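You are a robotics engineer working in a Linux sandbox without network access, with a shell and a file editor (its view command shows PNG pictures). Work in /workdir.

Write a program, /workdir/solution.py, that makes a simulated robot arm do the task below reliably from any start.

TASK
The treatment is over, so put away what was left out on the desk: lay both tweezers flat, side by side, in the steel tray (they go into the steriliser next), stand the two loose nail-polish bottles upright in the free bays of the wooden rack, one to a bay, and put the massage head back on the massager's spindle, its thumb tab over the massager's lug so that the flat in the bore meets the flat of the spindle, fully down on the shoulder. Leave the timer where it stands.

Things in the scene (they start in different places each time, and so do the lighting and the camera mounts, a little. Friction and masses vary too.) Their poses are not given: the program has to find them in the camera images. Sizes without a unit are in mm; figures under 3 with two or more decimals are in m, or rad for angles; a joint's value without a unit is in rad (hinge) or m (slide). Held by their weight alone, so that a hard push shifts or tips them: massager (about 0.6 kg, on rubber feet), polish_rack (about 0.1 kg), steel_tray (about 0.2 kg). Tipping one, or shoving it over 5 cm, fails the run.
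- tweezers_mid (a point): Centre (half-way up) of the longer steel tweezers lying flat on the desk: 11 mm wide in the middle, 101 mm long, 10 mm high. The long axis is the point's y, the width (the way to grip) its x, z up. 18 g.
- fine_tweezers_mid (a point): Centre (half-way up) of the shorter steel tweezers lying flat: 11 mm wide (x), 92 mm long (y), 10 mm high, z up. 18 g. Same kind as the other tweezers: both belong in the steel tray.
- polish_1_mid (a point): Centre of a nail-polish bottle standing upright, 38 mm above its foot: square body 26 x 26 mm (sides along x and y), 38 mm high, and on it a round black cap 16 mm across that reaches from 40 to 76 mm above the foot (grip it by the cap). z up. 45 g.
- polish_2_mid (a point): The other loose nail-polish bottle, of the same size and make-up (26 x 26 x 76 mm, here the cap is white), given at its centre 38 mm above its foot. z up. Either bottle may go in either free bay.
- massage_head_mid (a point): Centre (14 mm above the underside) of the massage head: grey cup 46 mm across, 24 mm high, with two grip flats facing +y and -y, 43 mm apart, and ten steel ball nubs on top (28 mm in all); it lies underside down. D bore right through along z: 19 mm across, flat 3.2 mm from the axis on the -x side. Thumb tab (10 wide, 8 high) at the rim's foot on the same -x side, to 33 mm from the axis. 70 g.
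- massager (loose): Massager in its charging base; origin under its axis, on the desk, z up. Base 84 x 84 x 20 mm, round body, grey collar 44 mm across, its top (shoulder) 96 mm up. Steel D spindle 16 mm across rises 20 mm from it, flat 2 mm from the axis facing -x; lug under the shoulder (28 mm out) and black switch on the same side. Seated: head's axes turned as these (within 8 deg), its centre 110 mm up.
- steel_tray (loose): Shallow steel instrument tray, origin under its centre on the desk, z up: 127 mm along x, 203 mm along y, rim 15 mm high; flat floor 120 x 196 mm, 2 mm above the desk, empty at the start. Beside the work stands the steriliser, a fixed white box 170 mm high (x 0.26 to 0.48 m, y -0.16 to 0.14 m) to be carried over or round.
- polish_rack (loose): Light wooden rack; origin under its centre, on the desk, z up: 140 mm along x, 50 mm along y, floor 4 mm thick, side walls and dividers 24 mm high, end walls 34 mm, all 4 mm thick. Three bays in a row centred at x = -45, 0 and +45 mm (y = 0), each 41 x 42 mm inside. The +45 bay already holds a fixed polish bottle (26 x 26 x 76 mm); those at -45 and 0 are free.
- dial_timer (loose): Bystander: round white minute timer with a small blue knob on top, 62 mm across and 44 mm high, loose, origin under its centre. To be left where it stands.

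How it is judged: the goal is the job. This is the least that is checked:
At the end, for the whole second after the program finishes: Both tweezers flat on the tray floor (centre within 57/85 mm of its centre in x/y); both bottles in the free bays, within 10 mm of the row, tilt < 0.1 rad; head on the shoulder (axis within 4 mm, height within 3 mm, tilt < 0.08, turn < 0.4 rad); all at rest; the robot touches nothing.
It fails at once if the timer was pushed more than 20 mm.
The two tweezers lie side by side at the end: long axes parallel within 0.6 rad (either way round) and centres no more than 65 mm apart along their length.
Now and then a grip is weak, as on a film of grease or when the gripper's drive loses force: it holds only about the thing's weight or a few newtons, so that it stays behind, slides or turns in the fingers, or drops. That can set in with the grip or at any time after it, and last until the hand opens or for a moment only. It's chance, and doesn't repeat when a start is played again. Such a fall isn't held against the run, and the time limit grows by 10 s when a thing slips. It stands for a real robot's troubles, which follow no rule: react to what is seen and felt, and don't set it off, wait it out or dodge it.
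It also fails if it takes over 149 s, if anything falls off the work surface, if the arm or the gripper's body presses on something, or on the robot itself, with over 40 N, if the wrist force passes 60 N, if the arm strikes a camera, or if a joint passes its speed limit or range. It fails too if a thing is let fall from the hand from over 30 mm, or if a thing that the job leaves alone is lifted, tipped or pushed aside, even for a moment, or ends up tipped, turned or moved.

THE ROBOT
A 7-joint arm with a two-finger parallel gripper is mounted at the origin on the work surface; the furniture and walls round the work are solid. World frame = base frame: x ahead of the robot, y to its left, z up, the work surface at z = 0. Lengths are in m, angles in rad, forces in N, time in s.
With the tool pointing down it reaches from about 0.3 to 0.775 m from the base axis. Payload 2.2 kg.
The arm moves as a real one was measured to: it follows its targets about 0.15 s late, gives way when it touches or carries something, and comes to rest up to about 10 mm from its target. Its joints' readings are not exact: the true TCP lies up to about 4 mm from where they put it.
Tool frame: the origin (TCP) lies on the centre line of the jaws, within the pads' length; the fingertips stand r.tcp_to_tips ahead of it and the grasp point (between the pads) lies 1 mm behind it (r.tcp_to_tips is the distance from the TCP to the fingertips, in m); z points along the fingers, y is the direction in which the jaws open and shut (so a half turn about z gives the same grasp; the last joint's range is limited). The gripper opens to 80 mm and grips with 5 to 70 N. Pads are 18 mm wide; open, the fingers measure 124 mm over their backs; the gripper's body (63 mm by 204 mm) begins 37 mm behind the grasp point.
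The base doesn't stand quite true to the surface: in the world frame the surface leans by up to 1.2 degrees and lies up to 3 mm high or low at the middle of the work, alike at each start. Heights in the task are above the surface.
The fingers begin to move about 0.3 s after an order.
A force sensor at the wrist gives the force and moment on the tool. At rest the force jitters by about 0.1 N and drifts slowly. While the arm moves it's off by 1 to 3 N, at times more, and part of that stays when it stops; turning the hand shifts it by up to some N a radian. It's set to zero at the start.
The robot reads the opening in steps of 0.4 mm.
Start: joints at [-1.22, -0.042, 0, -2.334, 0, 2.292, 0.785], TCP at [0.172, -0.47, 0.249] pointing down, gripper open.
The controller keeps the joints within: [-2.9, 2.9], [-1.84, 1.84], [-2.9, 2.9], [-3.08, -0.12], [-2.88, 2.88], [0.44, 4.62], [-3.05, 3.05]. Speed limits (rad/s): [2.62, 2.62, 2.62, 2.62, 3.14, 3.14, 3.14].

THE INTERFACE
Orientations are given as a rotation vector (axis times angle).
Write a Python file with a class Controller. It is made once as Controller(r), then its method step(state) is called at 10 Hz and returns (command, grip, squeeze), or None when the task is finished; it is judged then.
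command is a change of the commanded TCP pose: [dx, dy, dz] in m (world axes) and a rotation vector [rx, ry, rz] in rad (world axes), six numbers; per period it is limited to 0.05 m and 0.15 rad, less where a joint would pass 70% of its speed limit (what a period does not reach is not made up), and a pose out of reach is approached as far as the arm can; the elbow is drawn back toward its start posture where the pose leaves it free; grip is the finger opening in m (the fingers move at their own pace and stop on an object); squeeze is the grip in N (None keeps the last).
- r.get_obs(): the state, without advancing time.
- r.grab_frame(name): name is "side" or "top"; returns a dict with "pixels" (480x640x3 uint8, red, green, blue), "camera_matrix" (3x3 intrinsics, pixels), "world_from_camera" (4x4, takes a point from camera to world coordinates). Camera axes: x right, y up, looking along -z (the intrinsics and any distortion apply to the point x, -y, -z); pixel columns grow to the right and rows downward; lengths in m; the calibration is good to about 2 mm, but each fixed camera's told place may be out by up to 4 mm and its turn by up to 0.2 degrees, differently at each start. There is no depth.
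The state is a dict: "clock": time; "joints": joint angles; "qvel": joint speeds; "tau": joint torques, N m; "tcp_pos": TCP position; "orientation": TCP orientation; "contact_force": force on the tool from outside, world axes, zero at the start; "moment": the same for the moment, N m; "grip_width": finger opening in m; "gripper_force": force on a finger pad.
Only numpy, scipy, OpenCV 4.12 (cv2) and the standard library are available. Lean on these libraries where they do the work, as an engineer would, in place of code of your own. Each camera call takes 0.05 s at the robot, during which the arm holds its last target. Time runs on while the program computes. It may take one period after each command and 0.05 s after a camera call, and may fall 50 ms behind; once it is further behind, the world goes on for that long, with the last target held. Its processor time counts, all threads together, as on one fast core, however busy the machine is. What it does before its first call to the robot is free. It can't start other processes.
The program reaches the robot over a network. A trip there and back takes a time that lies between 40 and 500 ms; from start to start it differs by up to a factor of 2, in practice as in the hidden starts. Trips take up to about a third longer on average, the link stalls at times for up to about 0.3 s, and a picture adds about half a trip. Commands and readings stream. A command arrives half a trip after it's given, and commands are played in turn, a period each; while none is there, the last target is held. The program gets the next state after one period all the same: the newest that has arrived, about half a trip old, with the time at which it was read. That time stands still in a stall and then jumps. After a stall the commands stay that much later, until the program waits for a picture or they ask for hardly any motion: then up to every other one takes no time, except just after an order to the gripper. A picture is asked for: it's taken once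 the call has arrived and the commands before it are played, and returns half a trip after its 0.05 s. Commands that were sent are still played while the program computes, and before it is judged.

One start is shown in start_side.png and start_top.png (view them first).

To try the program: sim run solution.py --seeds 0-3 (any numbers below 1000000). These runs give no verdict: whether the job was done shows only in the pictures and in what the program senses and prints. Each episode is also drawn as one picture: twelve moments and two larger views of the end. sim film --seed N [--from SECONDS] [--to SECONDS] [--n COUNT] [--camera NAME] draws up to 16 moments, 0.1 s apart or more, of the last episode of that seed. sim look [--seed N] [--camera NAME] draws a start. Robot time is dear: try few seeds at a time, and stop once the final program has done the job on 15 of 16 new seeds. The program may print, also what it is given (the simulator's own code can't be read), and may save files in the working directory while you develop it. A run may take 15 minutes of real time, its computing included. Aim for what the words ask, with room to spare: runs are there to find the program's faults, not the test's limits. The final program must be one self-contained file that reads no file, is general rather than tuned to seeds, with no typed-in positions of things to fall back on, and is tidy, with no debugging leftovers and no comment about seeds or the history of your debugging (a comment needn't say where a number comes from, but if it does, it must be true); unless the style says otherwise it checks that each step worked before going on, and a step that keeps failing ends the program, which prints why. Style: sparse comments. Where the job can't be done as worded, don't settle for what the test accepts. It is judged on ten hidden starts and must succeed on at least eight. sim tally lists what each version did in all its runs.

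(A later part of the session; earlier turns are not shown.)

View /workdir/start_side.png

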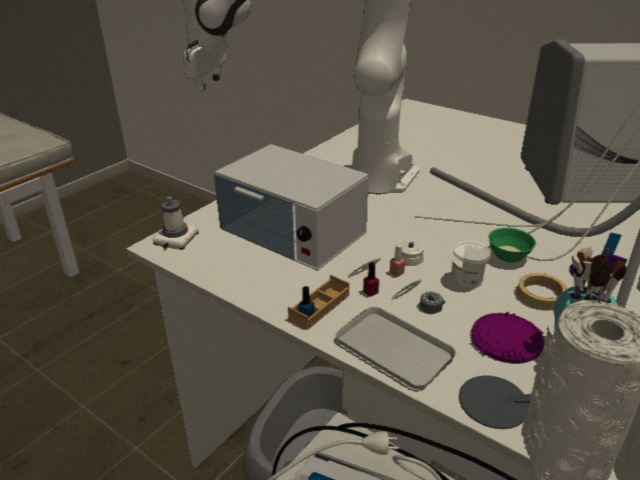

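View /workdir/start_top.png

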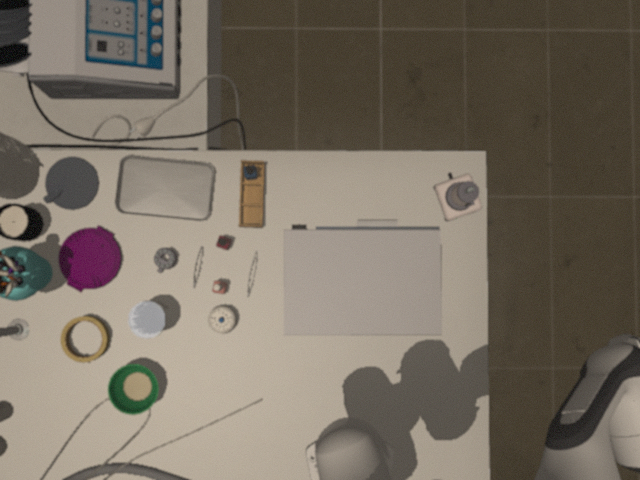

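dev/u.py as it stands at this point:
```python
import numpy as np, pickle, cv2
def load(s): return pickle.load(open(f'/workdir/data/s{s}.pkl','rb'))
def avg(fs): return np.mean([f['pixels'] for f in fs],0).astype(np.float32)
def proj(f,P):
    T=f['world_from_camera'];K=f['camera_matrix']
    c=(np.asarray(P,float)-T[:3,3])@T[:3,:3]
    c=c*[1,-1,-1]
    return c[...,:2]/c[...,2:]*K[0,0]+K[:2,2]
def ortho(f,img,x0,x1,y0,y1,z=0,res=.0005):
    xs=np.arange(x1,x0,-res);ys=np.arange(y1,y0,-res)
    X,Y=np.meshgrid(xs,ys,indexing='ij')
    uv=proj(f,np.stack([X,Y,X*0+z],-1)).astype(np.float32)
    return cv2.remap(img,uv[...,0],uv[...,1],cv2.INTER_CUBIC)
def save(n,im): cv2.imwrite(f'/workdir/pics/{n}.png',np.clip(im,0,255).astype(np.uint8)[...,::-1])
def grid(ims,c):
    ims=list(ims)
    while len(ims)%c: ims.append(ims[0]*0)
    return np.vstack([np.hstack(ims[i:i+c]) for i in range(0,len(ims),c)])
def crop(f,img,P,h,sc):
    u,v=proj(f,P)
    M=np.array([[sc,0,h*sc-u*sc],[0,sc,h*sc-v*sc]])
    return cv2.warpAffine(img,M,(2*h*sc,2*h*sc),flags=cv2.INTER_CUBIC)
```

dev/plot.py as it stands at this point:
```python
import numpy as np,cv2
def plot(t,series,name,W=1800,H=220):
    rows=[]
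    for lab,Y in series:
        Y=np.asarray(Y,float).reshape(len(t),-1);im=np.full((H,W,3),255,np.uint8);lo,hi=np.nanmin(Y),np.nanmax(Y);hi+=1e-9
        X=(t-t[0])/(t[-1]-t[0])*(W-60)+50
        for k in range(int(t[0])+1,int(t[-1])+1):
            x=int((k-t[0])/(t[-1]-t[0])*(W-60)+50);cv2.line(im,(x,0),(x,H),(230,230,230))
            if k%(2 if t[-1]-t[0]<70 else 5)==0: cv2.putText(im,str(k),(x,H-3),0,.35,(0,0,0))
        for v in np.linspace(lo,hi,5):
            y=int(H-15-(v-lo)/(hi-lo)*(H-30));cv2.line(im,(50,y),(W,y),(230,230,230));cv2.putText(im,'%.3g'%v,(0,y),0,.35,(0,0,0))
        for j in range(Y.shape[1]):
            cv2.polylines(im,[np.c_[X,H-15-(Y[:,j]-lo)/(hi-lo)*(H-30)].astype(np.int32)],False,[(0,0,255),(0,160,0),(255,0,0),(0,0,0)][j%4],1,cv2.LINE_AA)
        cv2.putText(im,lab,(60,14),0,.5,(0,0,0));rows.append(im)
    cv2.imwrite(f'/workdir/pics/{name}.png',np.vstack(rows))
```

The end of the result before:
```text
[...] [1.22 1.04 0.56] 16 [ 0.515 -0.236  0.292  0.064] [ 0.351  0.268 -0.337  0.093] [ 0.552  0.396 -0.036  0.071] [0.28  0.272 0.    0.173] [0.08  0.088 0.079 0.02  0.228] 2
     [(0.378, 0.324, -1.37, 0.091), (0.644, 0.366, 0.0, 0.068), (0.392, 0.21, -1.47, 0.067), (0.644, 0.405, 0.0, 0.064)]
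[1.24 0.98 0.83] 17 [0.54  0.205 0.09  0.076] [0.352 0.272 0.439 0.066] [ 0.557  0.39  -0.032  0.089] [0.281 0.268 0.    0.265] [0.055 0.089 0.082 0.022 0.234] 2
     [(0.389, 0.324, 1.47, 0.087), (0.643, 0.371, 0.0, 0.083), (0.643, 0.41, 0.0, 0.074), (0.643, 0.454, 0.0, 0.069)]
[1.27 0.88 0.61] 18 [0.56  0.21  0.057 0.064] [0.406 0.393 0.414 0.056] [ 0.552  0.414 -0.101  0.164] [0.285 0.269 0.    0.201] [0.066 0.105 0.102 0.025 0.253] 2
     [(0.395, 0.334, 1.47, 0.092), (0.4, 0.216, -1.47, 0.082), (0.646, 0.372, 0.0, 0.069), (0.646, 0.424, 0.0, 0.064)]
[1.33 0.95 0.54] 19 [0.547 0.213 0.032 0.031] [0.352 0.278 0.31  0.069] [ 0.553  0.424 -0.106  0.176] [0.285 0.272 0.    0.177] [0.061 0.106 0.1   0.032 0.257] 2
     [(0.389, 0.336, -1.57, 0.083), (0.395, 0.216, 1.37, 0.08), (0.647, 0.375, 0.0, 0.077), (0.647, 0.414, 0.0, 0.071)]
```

```bash
cd /workdir/dev; cat > arm.py <<'E'
LINKS = [(0, .333, 0), (0, 0, -1), (0, .316, 1), (.0825, 0, 1), (-.0825, .384, -1), (0, 0, 1), (.088, 0, 1)]
FLANGE, TCP = .107, .2112
JOINT_STIFFNESS = np.diag([40., 30, 50, 25, 35, 25, 10])
TOOL_STIFFNESS = np.diag([750., 750, 750, 15, 15, 15])
FRICTION = np.array([.5, 1.2, .5, 1., .5, .85, .4])
DESK = np.eye(4)


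def kinematics(q, reach=TCP):
    """Tool pose and Jacobian in the desk's frame."""
    T, frames = np.linalg.inv(DESK), []
    for (a, d, bend), angle in zip(LINKS, q):
        c, s, k = np.cos(angle), np.sin(angle), 1 - abs(bend)
        T = T @ np.array([[c, -s, 0, a], [s * k, c * k, -bend, -bend * d], [s * bend, c * bend, k, k * d], [0, 0, 0, 1]])
        frames.append(T)
    T = T @ pose(z=reach, yaw=-np.pi / 4)
    axes, origins = np.array(frames)[:, :3, 2], np.array(frames)[:, :3, 3]
    return T, np.vstack([np.cross(axes, T[:3, 3] - origins).T, axes.T])


def difference(A, B):
    return np.r_[A[:3, 3] - B[:3, 3], Rot.from_matrix(A[:3, :3] @ B[:3, :3].T).as_rotvec()]


def shifted(T, v):
    v = np.r_[v, np.zeros(6 - len(v))]
    U = twist(v) @ T
    U[:3, 3] = T[:3, 3] + v[:3]
    return U


def hand(x, y, z, yaw=0., pitch=0.):
    """The tool pointing down; at yaw 0 the jaws open along y, and pitch leans the wrist toward +x."""
    return pose(x, y, z, yaw, pitch, np.pi)


class Arm:
    """Follows a reference pose, cancelling joint friction and trimming away what error is left."""
    LEVER = np.array([1, 1, 1, .1, .1, .1])

    def __init__(self, state):
        self.joint_error = np.zeros(7)
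        self.read(state)
        self.ref, self.sent = self.pose.copy(), self.pose.copy()
        self.slack, self.trim = np.zeros(7), np.zeros(6)
        self.past = deque([(self.ref, self.trim)] * 9, 9)
        self.wrenches = deque([self.wrench] * 12, 12)
        self.opening, self.squeeze, self.trimming = .08, 20., np.ones(6)

    def read(self, state):
        self.state = state
        self.q = state['joints'] + self.joint_error
        self.pose, self.jacobian = kinematics(self.q)
        self.wrench = np.r_[state['contact_force'], state['moment']]

    def command(self, ref):
        J, flange = self.jacobian, kinematics(self.q, FLANGE)[1]
        self.slack = np.clip(self.slack + np.linalg.pinv(J) @ difference(ref, self.ref) / .002, -1, 1)
        push = J @ np.linalg.solve(flange.T @ TOOL_STIFFNESS @ flange + JOINT_STIFFNESS, FRICTION * self.slack)
        # The lag varies, so the error is taken to the nearest point of the recent path.
        recent = np.array([difference(T, self.pose) for T, _ in list(self.past)[2:7]])
        path = np.linspace(recent[:-1], recent[1:], 12).reshape(-1, 6)
        self.error = path[np.argmin(np.linalg.norm(path * self.LEVER, axis=1))]
        slow = np.linalg.norm((recent[0] - recent[-1]) * self.LEVER) < .035
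        pending = self.trim - self.past[-5][1]
        gain = self.trimming * [.45, .45, .45, .25, .25, .25] * slow
        limit = np.array([.015] * 3 + [.04] * 3)
        self.trim = np.clip(self.trim * (1 if slow else .85) + gain * (self.error - pending), -limit, limit)
        self.ref = ref
        self.past.append((ref, self.trim))
        self.wrenches.append(self.wrench)
        target = shifted(ref, push + self.trim)
        step, self.sent = difference(target, self.sent), target
        return np.r_[DESK[:3, :3] @ step[:3], DESK[:3, :3] @ step[3:]], self.opening, self.squeeze

    def wait(self, seconds):
        for _ in range(round(seconds * 10)):
            yield self.ref

    def move(self, *goals, speed=.4, accel=.9):
        """Goes through the goals in straight lines with rounded corners."""
        start, legs, begin = self.ref, [], 0.
        for a, b in zip((start,) + goals, goals):
            v = difference(b, a)
            length = max(np.linalg.norm(v[:3]), np.linalg.norm(v[3:]) * speed / 1.2)
            duration = max(.3, np.pi / 2 * length / speed, np.pi * np.sqrt(length / (2 * accel)))
            if legs:
                begin = legs[-1][1] + legs[-1][2] - .3 * min(duration, legs[-1][2])
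            legs.append((v, begin, duration))
        for t in np.arange(.1, begin + legs[-1][2] + .1, .1):
            T = start
            for v, begin, duration in legs:
                T = shifted(T, v * (.5 - .5 * np.cos(np.pi * np.clip((t - begin) / duration, 0, 1))))
            yield T

    def settle(self, tolerance=1.2 * MM, patience=2.):
        calm = 0
        for _ in range(round(patience * 10)):
            error = np.linalg.norm(difference(self.ref, self.pose) * self.LEVER * [1, 1, .6, .5, .5, .5])
            calm = calm + 1 if error < tolerance else 0
            if calm == 2:
                return
            yield self.ref

    def lower(self, floor, speed=.015, force=2.5):
        """Goes down until something is felt or the TCP reaches the floor; returns the pose at contact, or None."""
        zero = np.median(np.array(self.wrenches)[-5:, 2])
        self.trimming[2] = 0
        touched = None
        for _ in range(round((self.ref[2, 3] - floor) / speed * 10) + 12):
            yield shifted(self.ref, [0, 0, -np.clip(self.ref[2, 3] - floor + .004, 0, speed / 10)])
            if self.wrench[2] - zero > force:
                touched = self.pose
                break
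            if self.pose[2, 3] < floor:
                break
        self.trimming[2] = 1
        return touched
E
cat > exp2_body.py <<'E'
import pickle,time
class Controller:
    def __init__(s, r):
        s.r=r; s.arm=Arm(r.get_obs()); s.log=[]; s.pics=[]; s.touch=[]; s.tag=''; s.gen=s.run()
    def step(s,st):
        a=s.arm;a.read(st)
        try: T=next(s.gen)
        except StopIteration:
            pickle.dump((s.log,s.pics,s.touch),open('/workdir/data/exp2_%d.pkl'%time.time(),'wb')); return None
        c=a.command(T)
        s.log.append((s.tag,st,a.ref,a.pose,a.sent,a.error,a.trim))
        return c
    def pic(s): s.pics.append((s.tag,s.r.grab_frame('top'),s.r.grab_frame('side'),s.r.get_obs()))
    def feel(s,x,y,yaw):
        a=s.arm
        yield from a.move(hand(x,y,.22,yaw),hand(x,y,.022,yaw),speed=.3)
        yield from a.wait(.3)
        T=yield from a.lower(-.005)
        s.touch.append((T,a.state));print(T[:3,3])
        yield from a.move(hand(x,y,.22,yaw))
    def run(s):
        a=s.arm
        s.pic();s.pic();a.opening=.06
        yield from a.move(hand(.5,-.2,.22,.8));yield from a.settle();s.pic()
        yield from a.move(hand(.43,0,.22,.75));yield from a.settle();s.pic()
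        yield from s.feel(.6,-.06,0)
        yield from a.move(hand(.52,.32,.22,.55),hand(.52,.32,.16,.55));yield from a.settle();s.pic()
        yield from a.move(hand(.38,.33,.14,.5));yield from a.settle();s.pic()
        a.opening=0.01
        yield from s.feel(.49,.49,-.5)
E
cat > mk.sh <<'E'
#!/bin/bash
cd /workdir/dev; (echo "from collections import deque"; cat vis.py arm.py $1) > $2
E
chmod +x mk.sh; ./mk.sh exp2_body.py exp2.py; cd ..; sim run dev/exp2.py --seeds 1; cd dev; cat > pl2.py <<'E'
from u import *;from plot import *;import glob
from exp2 import difference
log,pics,touch=pickle.load(open(sorted(glob.glob('../data/exp2_*'))[-1],'rb'))
t=np.array([l[1]['clock'] for l in log])
E=np.array([difference(l[3],l[2]) for l in log]);Er=np.array([l[5] for l in log]);Tr=np.array([l[6] for l in log])
plot(t,[('ref',[l[2][:3,3] for l in log]),('err mm',np.clip(E[:,:3]*1e3,-8,8)),('path err',np.clip(-Er[:,:3]*1e3,-8,8)),('rot err',np.clip(-Er[:,3:],-.04,.04)),('trim',Tr[:,:3]*1e3),('F',[l[1]['contact_force'] for l in log]),('M',[l[1]['moment'] for l in log])],'a')
E
python3 pl2.py
```

View /workdir/pics/a.png

```text
seed 1: ran (25.05 s)
  peaks (forces smoothed over 0.04 s; joint_speed as a share of its limit): {'wrist_N': 5.29, 'joint_speed': 0.38}
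  printed:
    [ 0.59910892 -0.06005255  0.0084273 ]
    [0.4893496  0.48872117 0.01914651]
seed 1 drawn, picture: /workdir/pics/film_22_1.png
1 run
```

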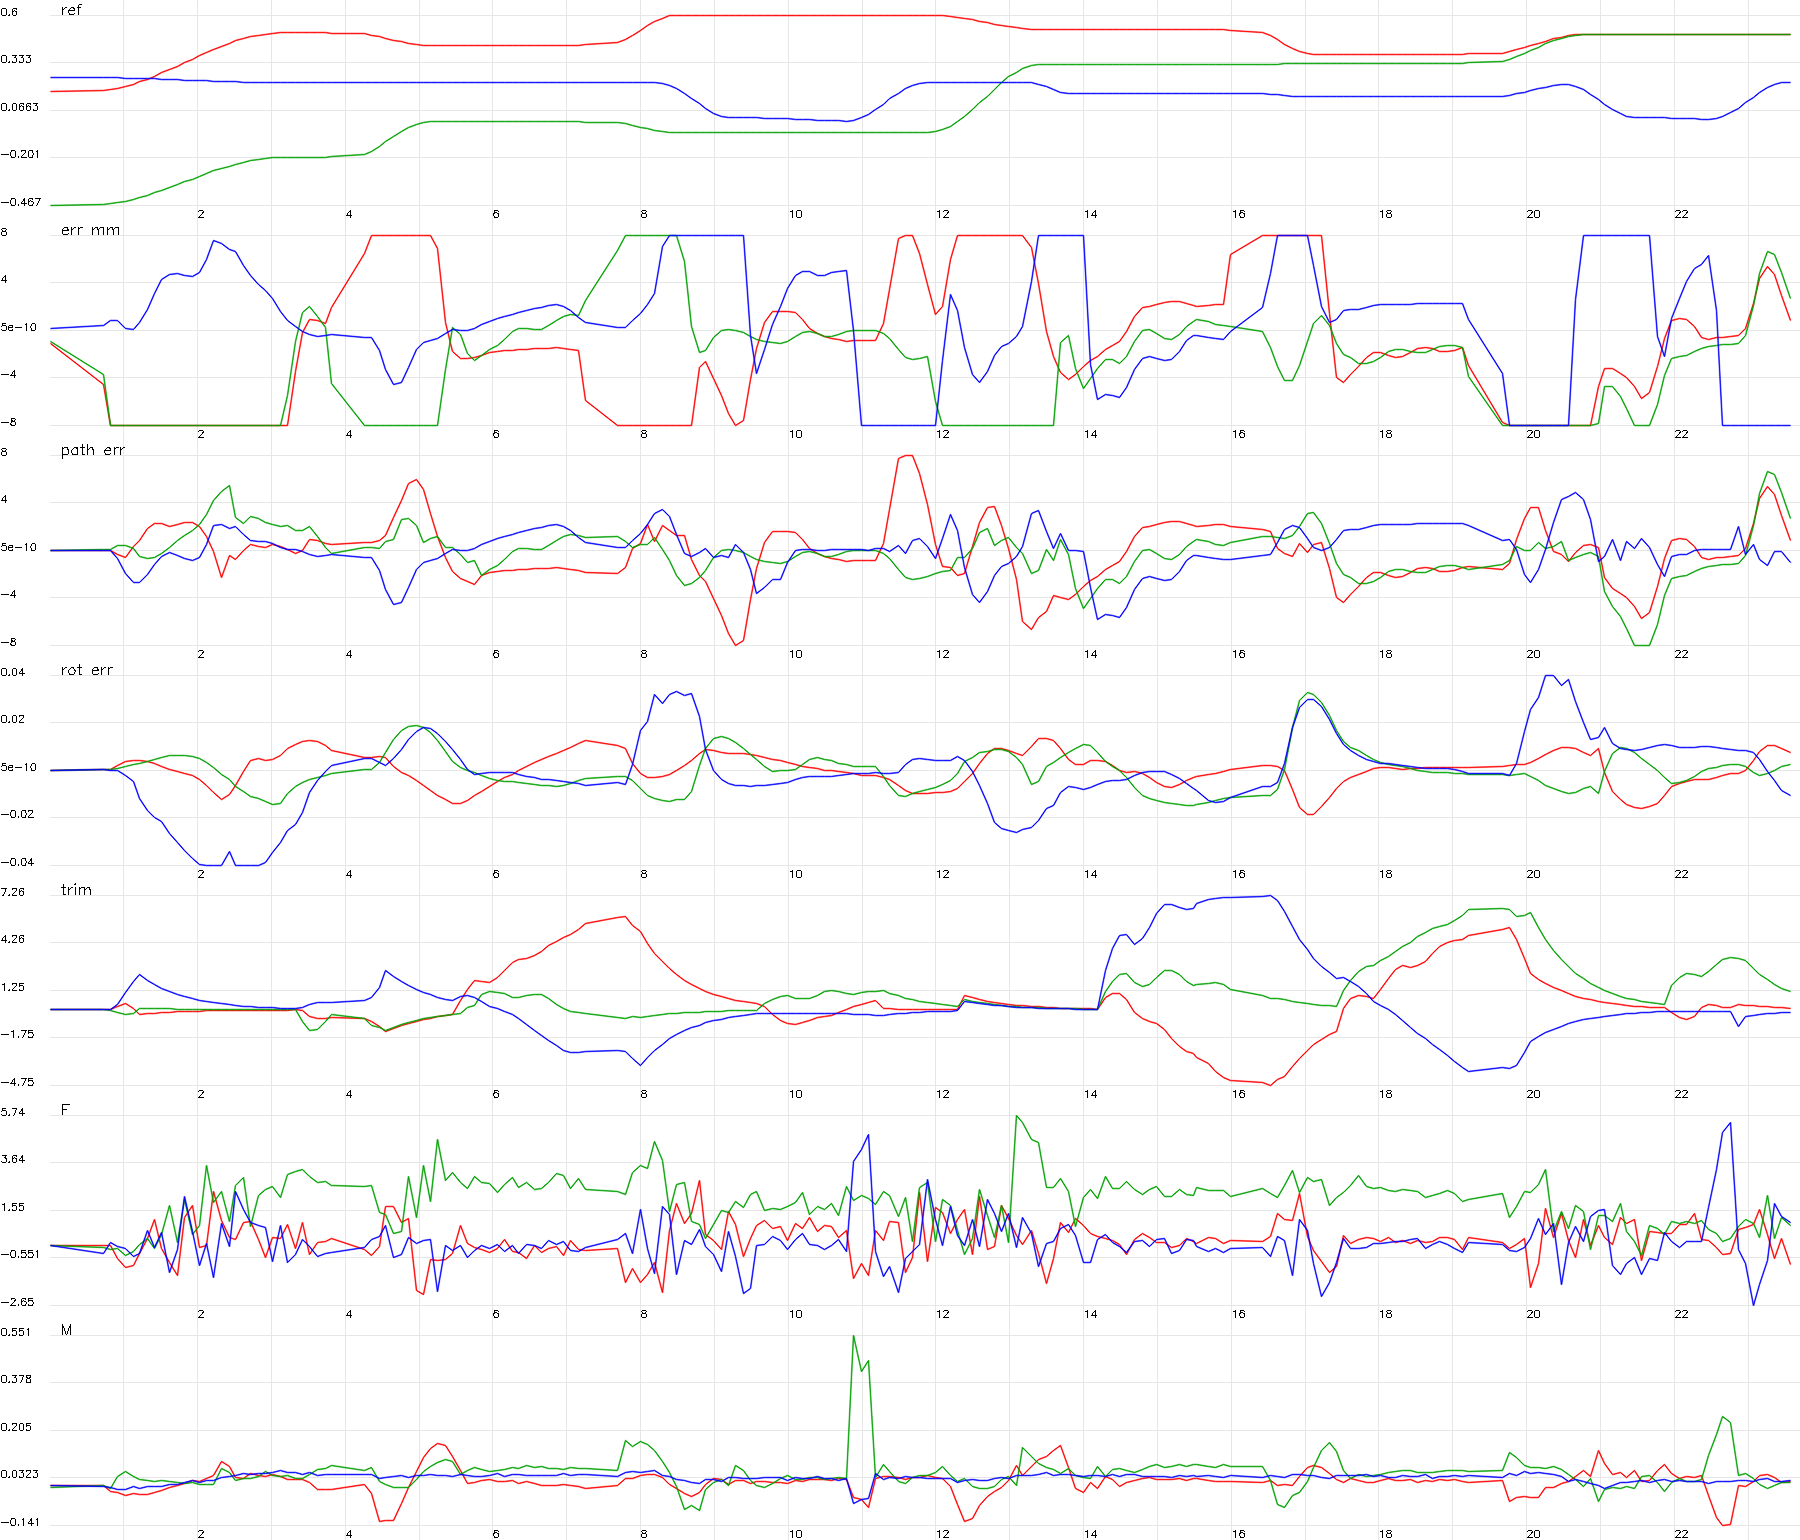

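```bash
cd /workdir/dev; python3 - <<'E'
s=open('arm.py').read()
s=s.replace("FRICTION =","JOINT_DAMPING = np.diag([4., 6, 5, 5, 3, 2, 1])\nTOOL_DAMPING = np.diag([37., 37, 37, 2, 2, 2])\nFRICTION =")
a=s.index("        self.slack = np.clip");b=s.index("        # The lag varies")
s=s[:a]+'''        rates = np.linalg.pinv(J) @ difference(ref, self.ref) * 10
        self.slack = np.clip(self.slack + rates / .02, -1, 1)
        torque = FRICTION * self.slack + (flange.T @ TOOL_DAMPING @ flange + JOINT_DAMPING) @ rates
        push = J @ (np.linalg.solve(flange.T @ TOOL_STIFFNESS @ flange + JOINT_STIFFNESS, torque) - .07 * rates)
'''+s[b:]
s=s.replace("[.45, .45, .45, .25, .25, .25]","[.35, .35, .35, .2, .2, .2]")
s=s.replace("max(.3, np.pi / 2 * length / speed, np.pi * np.sqrt(length / (2 * accel)))","max(.3, 1.875 * length / speed, np.sqrt(5.8 * length / accel))").replace("speed=.4, accel=.9","speed=.45, accel=.9").replace("speed / 1.2)","speed / 1.25)").replace("- .3 * min(","- .4 * min(")
s=s.replace("                T = shifted(T, v * (.5 - .5 * np.cos(np.pi * np.clip((t - begin) / duration, 0, 1))))","                u = np.clip((t - begin) / duration, 0, 1)\n                T = shifted(T, v * u ** 3 * (10 - 15 * u + 6 * u * u))")
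open('arm.py','w').write(s)
s=open('exp2_body.py').read()
a=s.index("    def feel")
s=s[:a]+'''    def feel(s,x,y,h):
        a=s.arm
        yield from a.move(hand(x,y,.22),hand(x,y,.026+h))
        yield from a.wait(.3)
        T=yield from a.lower(h-.005)
        s.touch.append((T,h,a.state));print(T[:3,3]-[0,0,h+.008])
        yield from a.move(hand(x,y,.22))
    def run(s):
        a=s.arm
        s.pic();s.pic();a.opening=.06
        yield from a.move(hand(.5,-.2,.22,.8));yield from a.wait(.5);s.pic()
        yield from a.move(hand(.43,0,.22,.75));yield from a.wait(.5);s.pic()
        a.opening=0.01
        yield from s.feel(.32,-.05,.17)
        yield from s.feel(.6,-.06,0)
        yield from s.feel(.565,.41,.002)
        a.opening=0.06
        yield from a.move(hand(.52,.32,.16,.55));yield from a.wait(.5);s.pic()
        yield from a.move(hand(.38,.33,.14,.5));yield from a.wait(.5);s.pic()
'''
open('exp2_body.py','w').write(s)
E
./mk.sh exp2_body.py exp2.py; cd ..; rm data/exp2_*; for s in 2 3 5 6 9; do sim run dev/exp2.py --seeds $s; mv data/exp2_1* data/e2_$s.pkl; done; cp data/e2_9.pkl data/exp2_9; cd dev; python3 pl2.py; rm ../data/exp2_9
```

View /workdir/pics/a.png

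```text
seed 2: ran (28.45 s)
  peaks (forces smoothed over 0.04 s; joint_speed as a share of its limit): {'wrist_N': 12.63, 'joint_speed': 0.49}
  printed:
    [ 0.32015287 -0.05031506  0.00091105]
    [ 5.99428421e-01 -6.00984044e-02  1.21632517e-04]
    [ 0.56434706  0.40958074 -0.00338684]
seed 2 drawn, picture: /workdir/pics/film_23_2.png
1 run
seed 3: ran (27.32 s)
  peaks (forces smoothed over 0.04 s; joint_speed as a share of its limit): {'wrist_N': 11.75, 'joint_speed': 0.48}
  printed:
    [ 0.32018864 -0.05048078  0.0009448 ]
    [ 5.99494778e-01 -6.01348364e-02  6.34929066e-05]
    [ 0.56472418  0.40962828 -0.00338481]
seed 3 drawn, picture: /workdir/pics/film_24_3.png
1 run
seed 5: ran (27.1 s)
  peaks (forces smoothed over 0.04 s; joint_speed as a share of its limit): {'wrist_N': 11.44, 'joint_speed': 0.49}
  printed:
    [ 0.32012792 -0.05058373  0.00093838]
    [ 5.99287299e-01 -6.02305354e-02  1.37645028e-04]
    [ 0.56482027  0.40972657 -0.00335084]
seed 5 drawn, picture: /workdir/pics/film_25_5.png
1 run
seed 6: ran (27.66 s)
  peaks (forces smoothed over 0.04 s; joint_speed as a share of its limit): {'wrist_N': 12.45, 'joint_speed': 0.49}
  printed:
    [ 0.32013401 -0.05058186  0.00094585]
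    [ 5.99840934e-01 -6.01727643e-02  5.89241170e-05]
    [ 0.56480181  0.41000839 -0.00334005]
seed 6 drawn, picture: /workdir/pics/film_26_6.png
1 run
seed 9: ran (27.73 s)
  peaks (forces smoothed over 0.04 s; joint_speed as a share of its limit): {'wrist_N': 11.58, 'joint_speed': 0.48}
  printed:
    [ 0.32019142 -0.05035575  0.00092648]
    [ 5.99741123e-01 -6.01765141e-02  1.34681205e-04]
    [ 0.56491154  0.40980789 -0.00339298]
seed 9 drawn, picture: /workdir/pics/film_27_9.png
1 run
```

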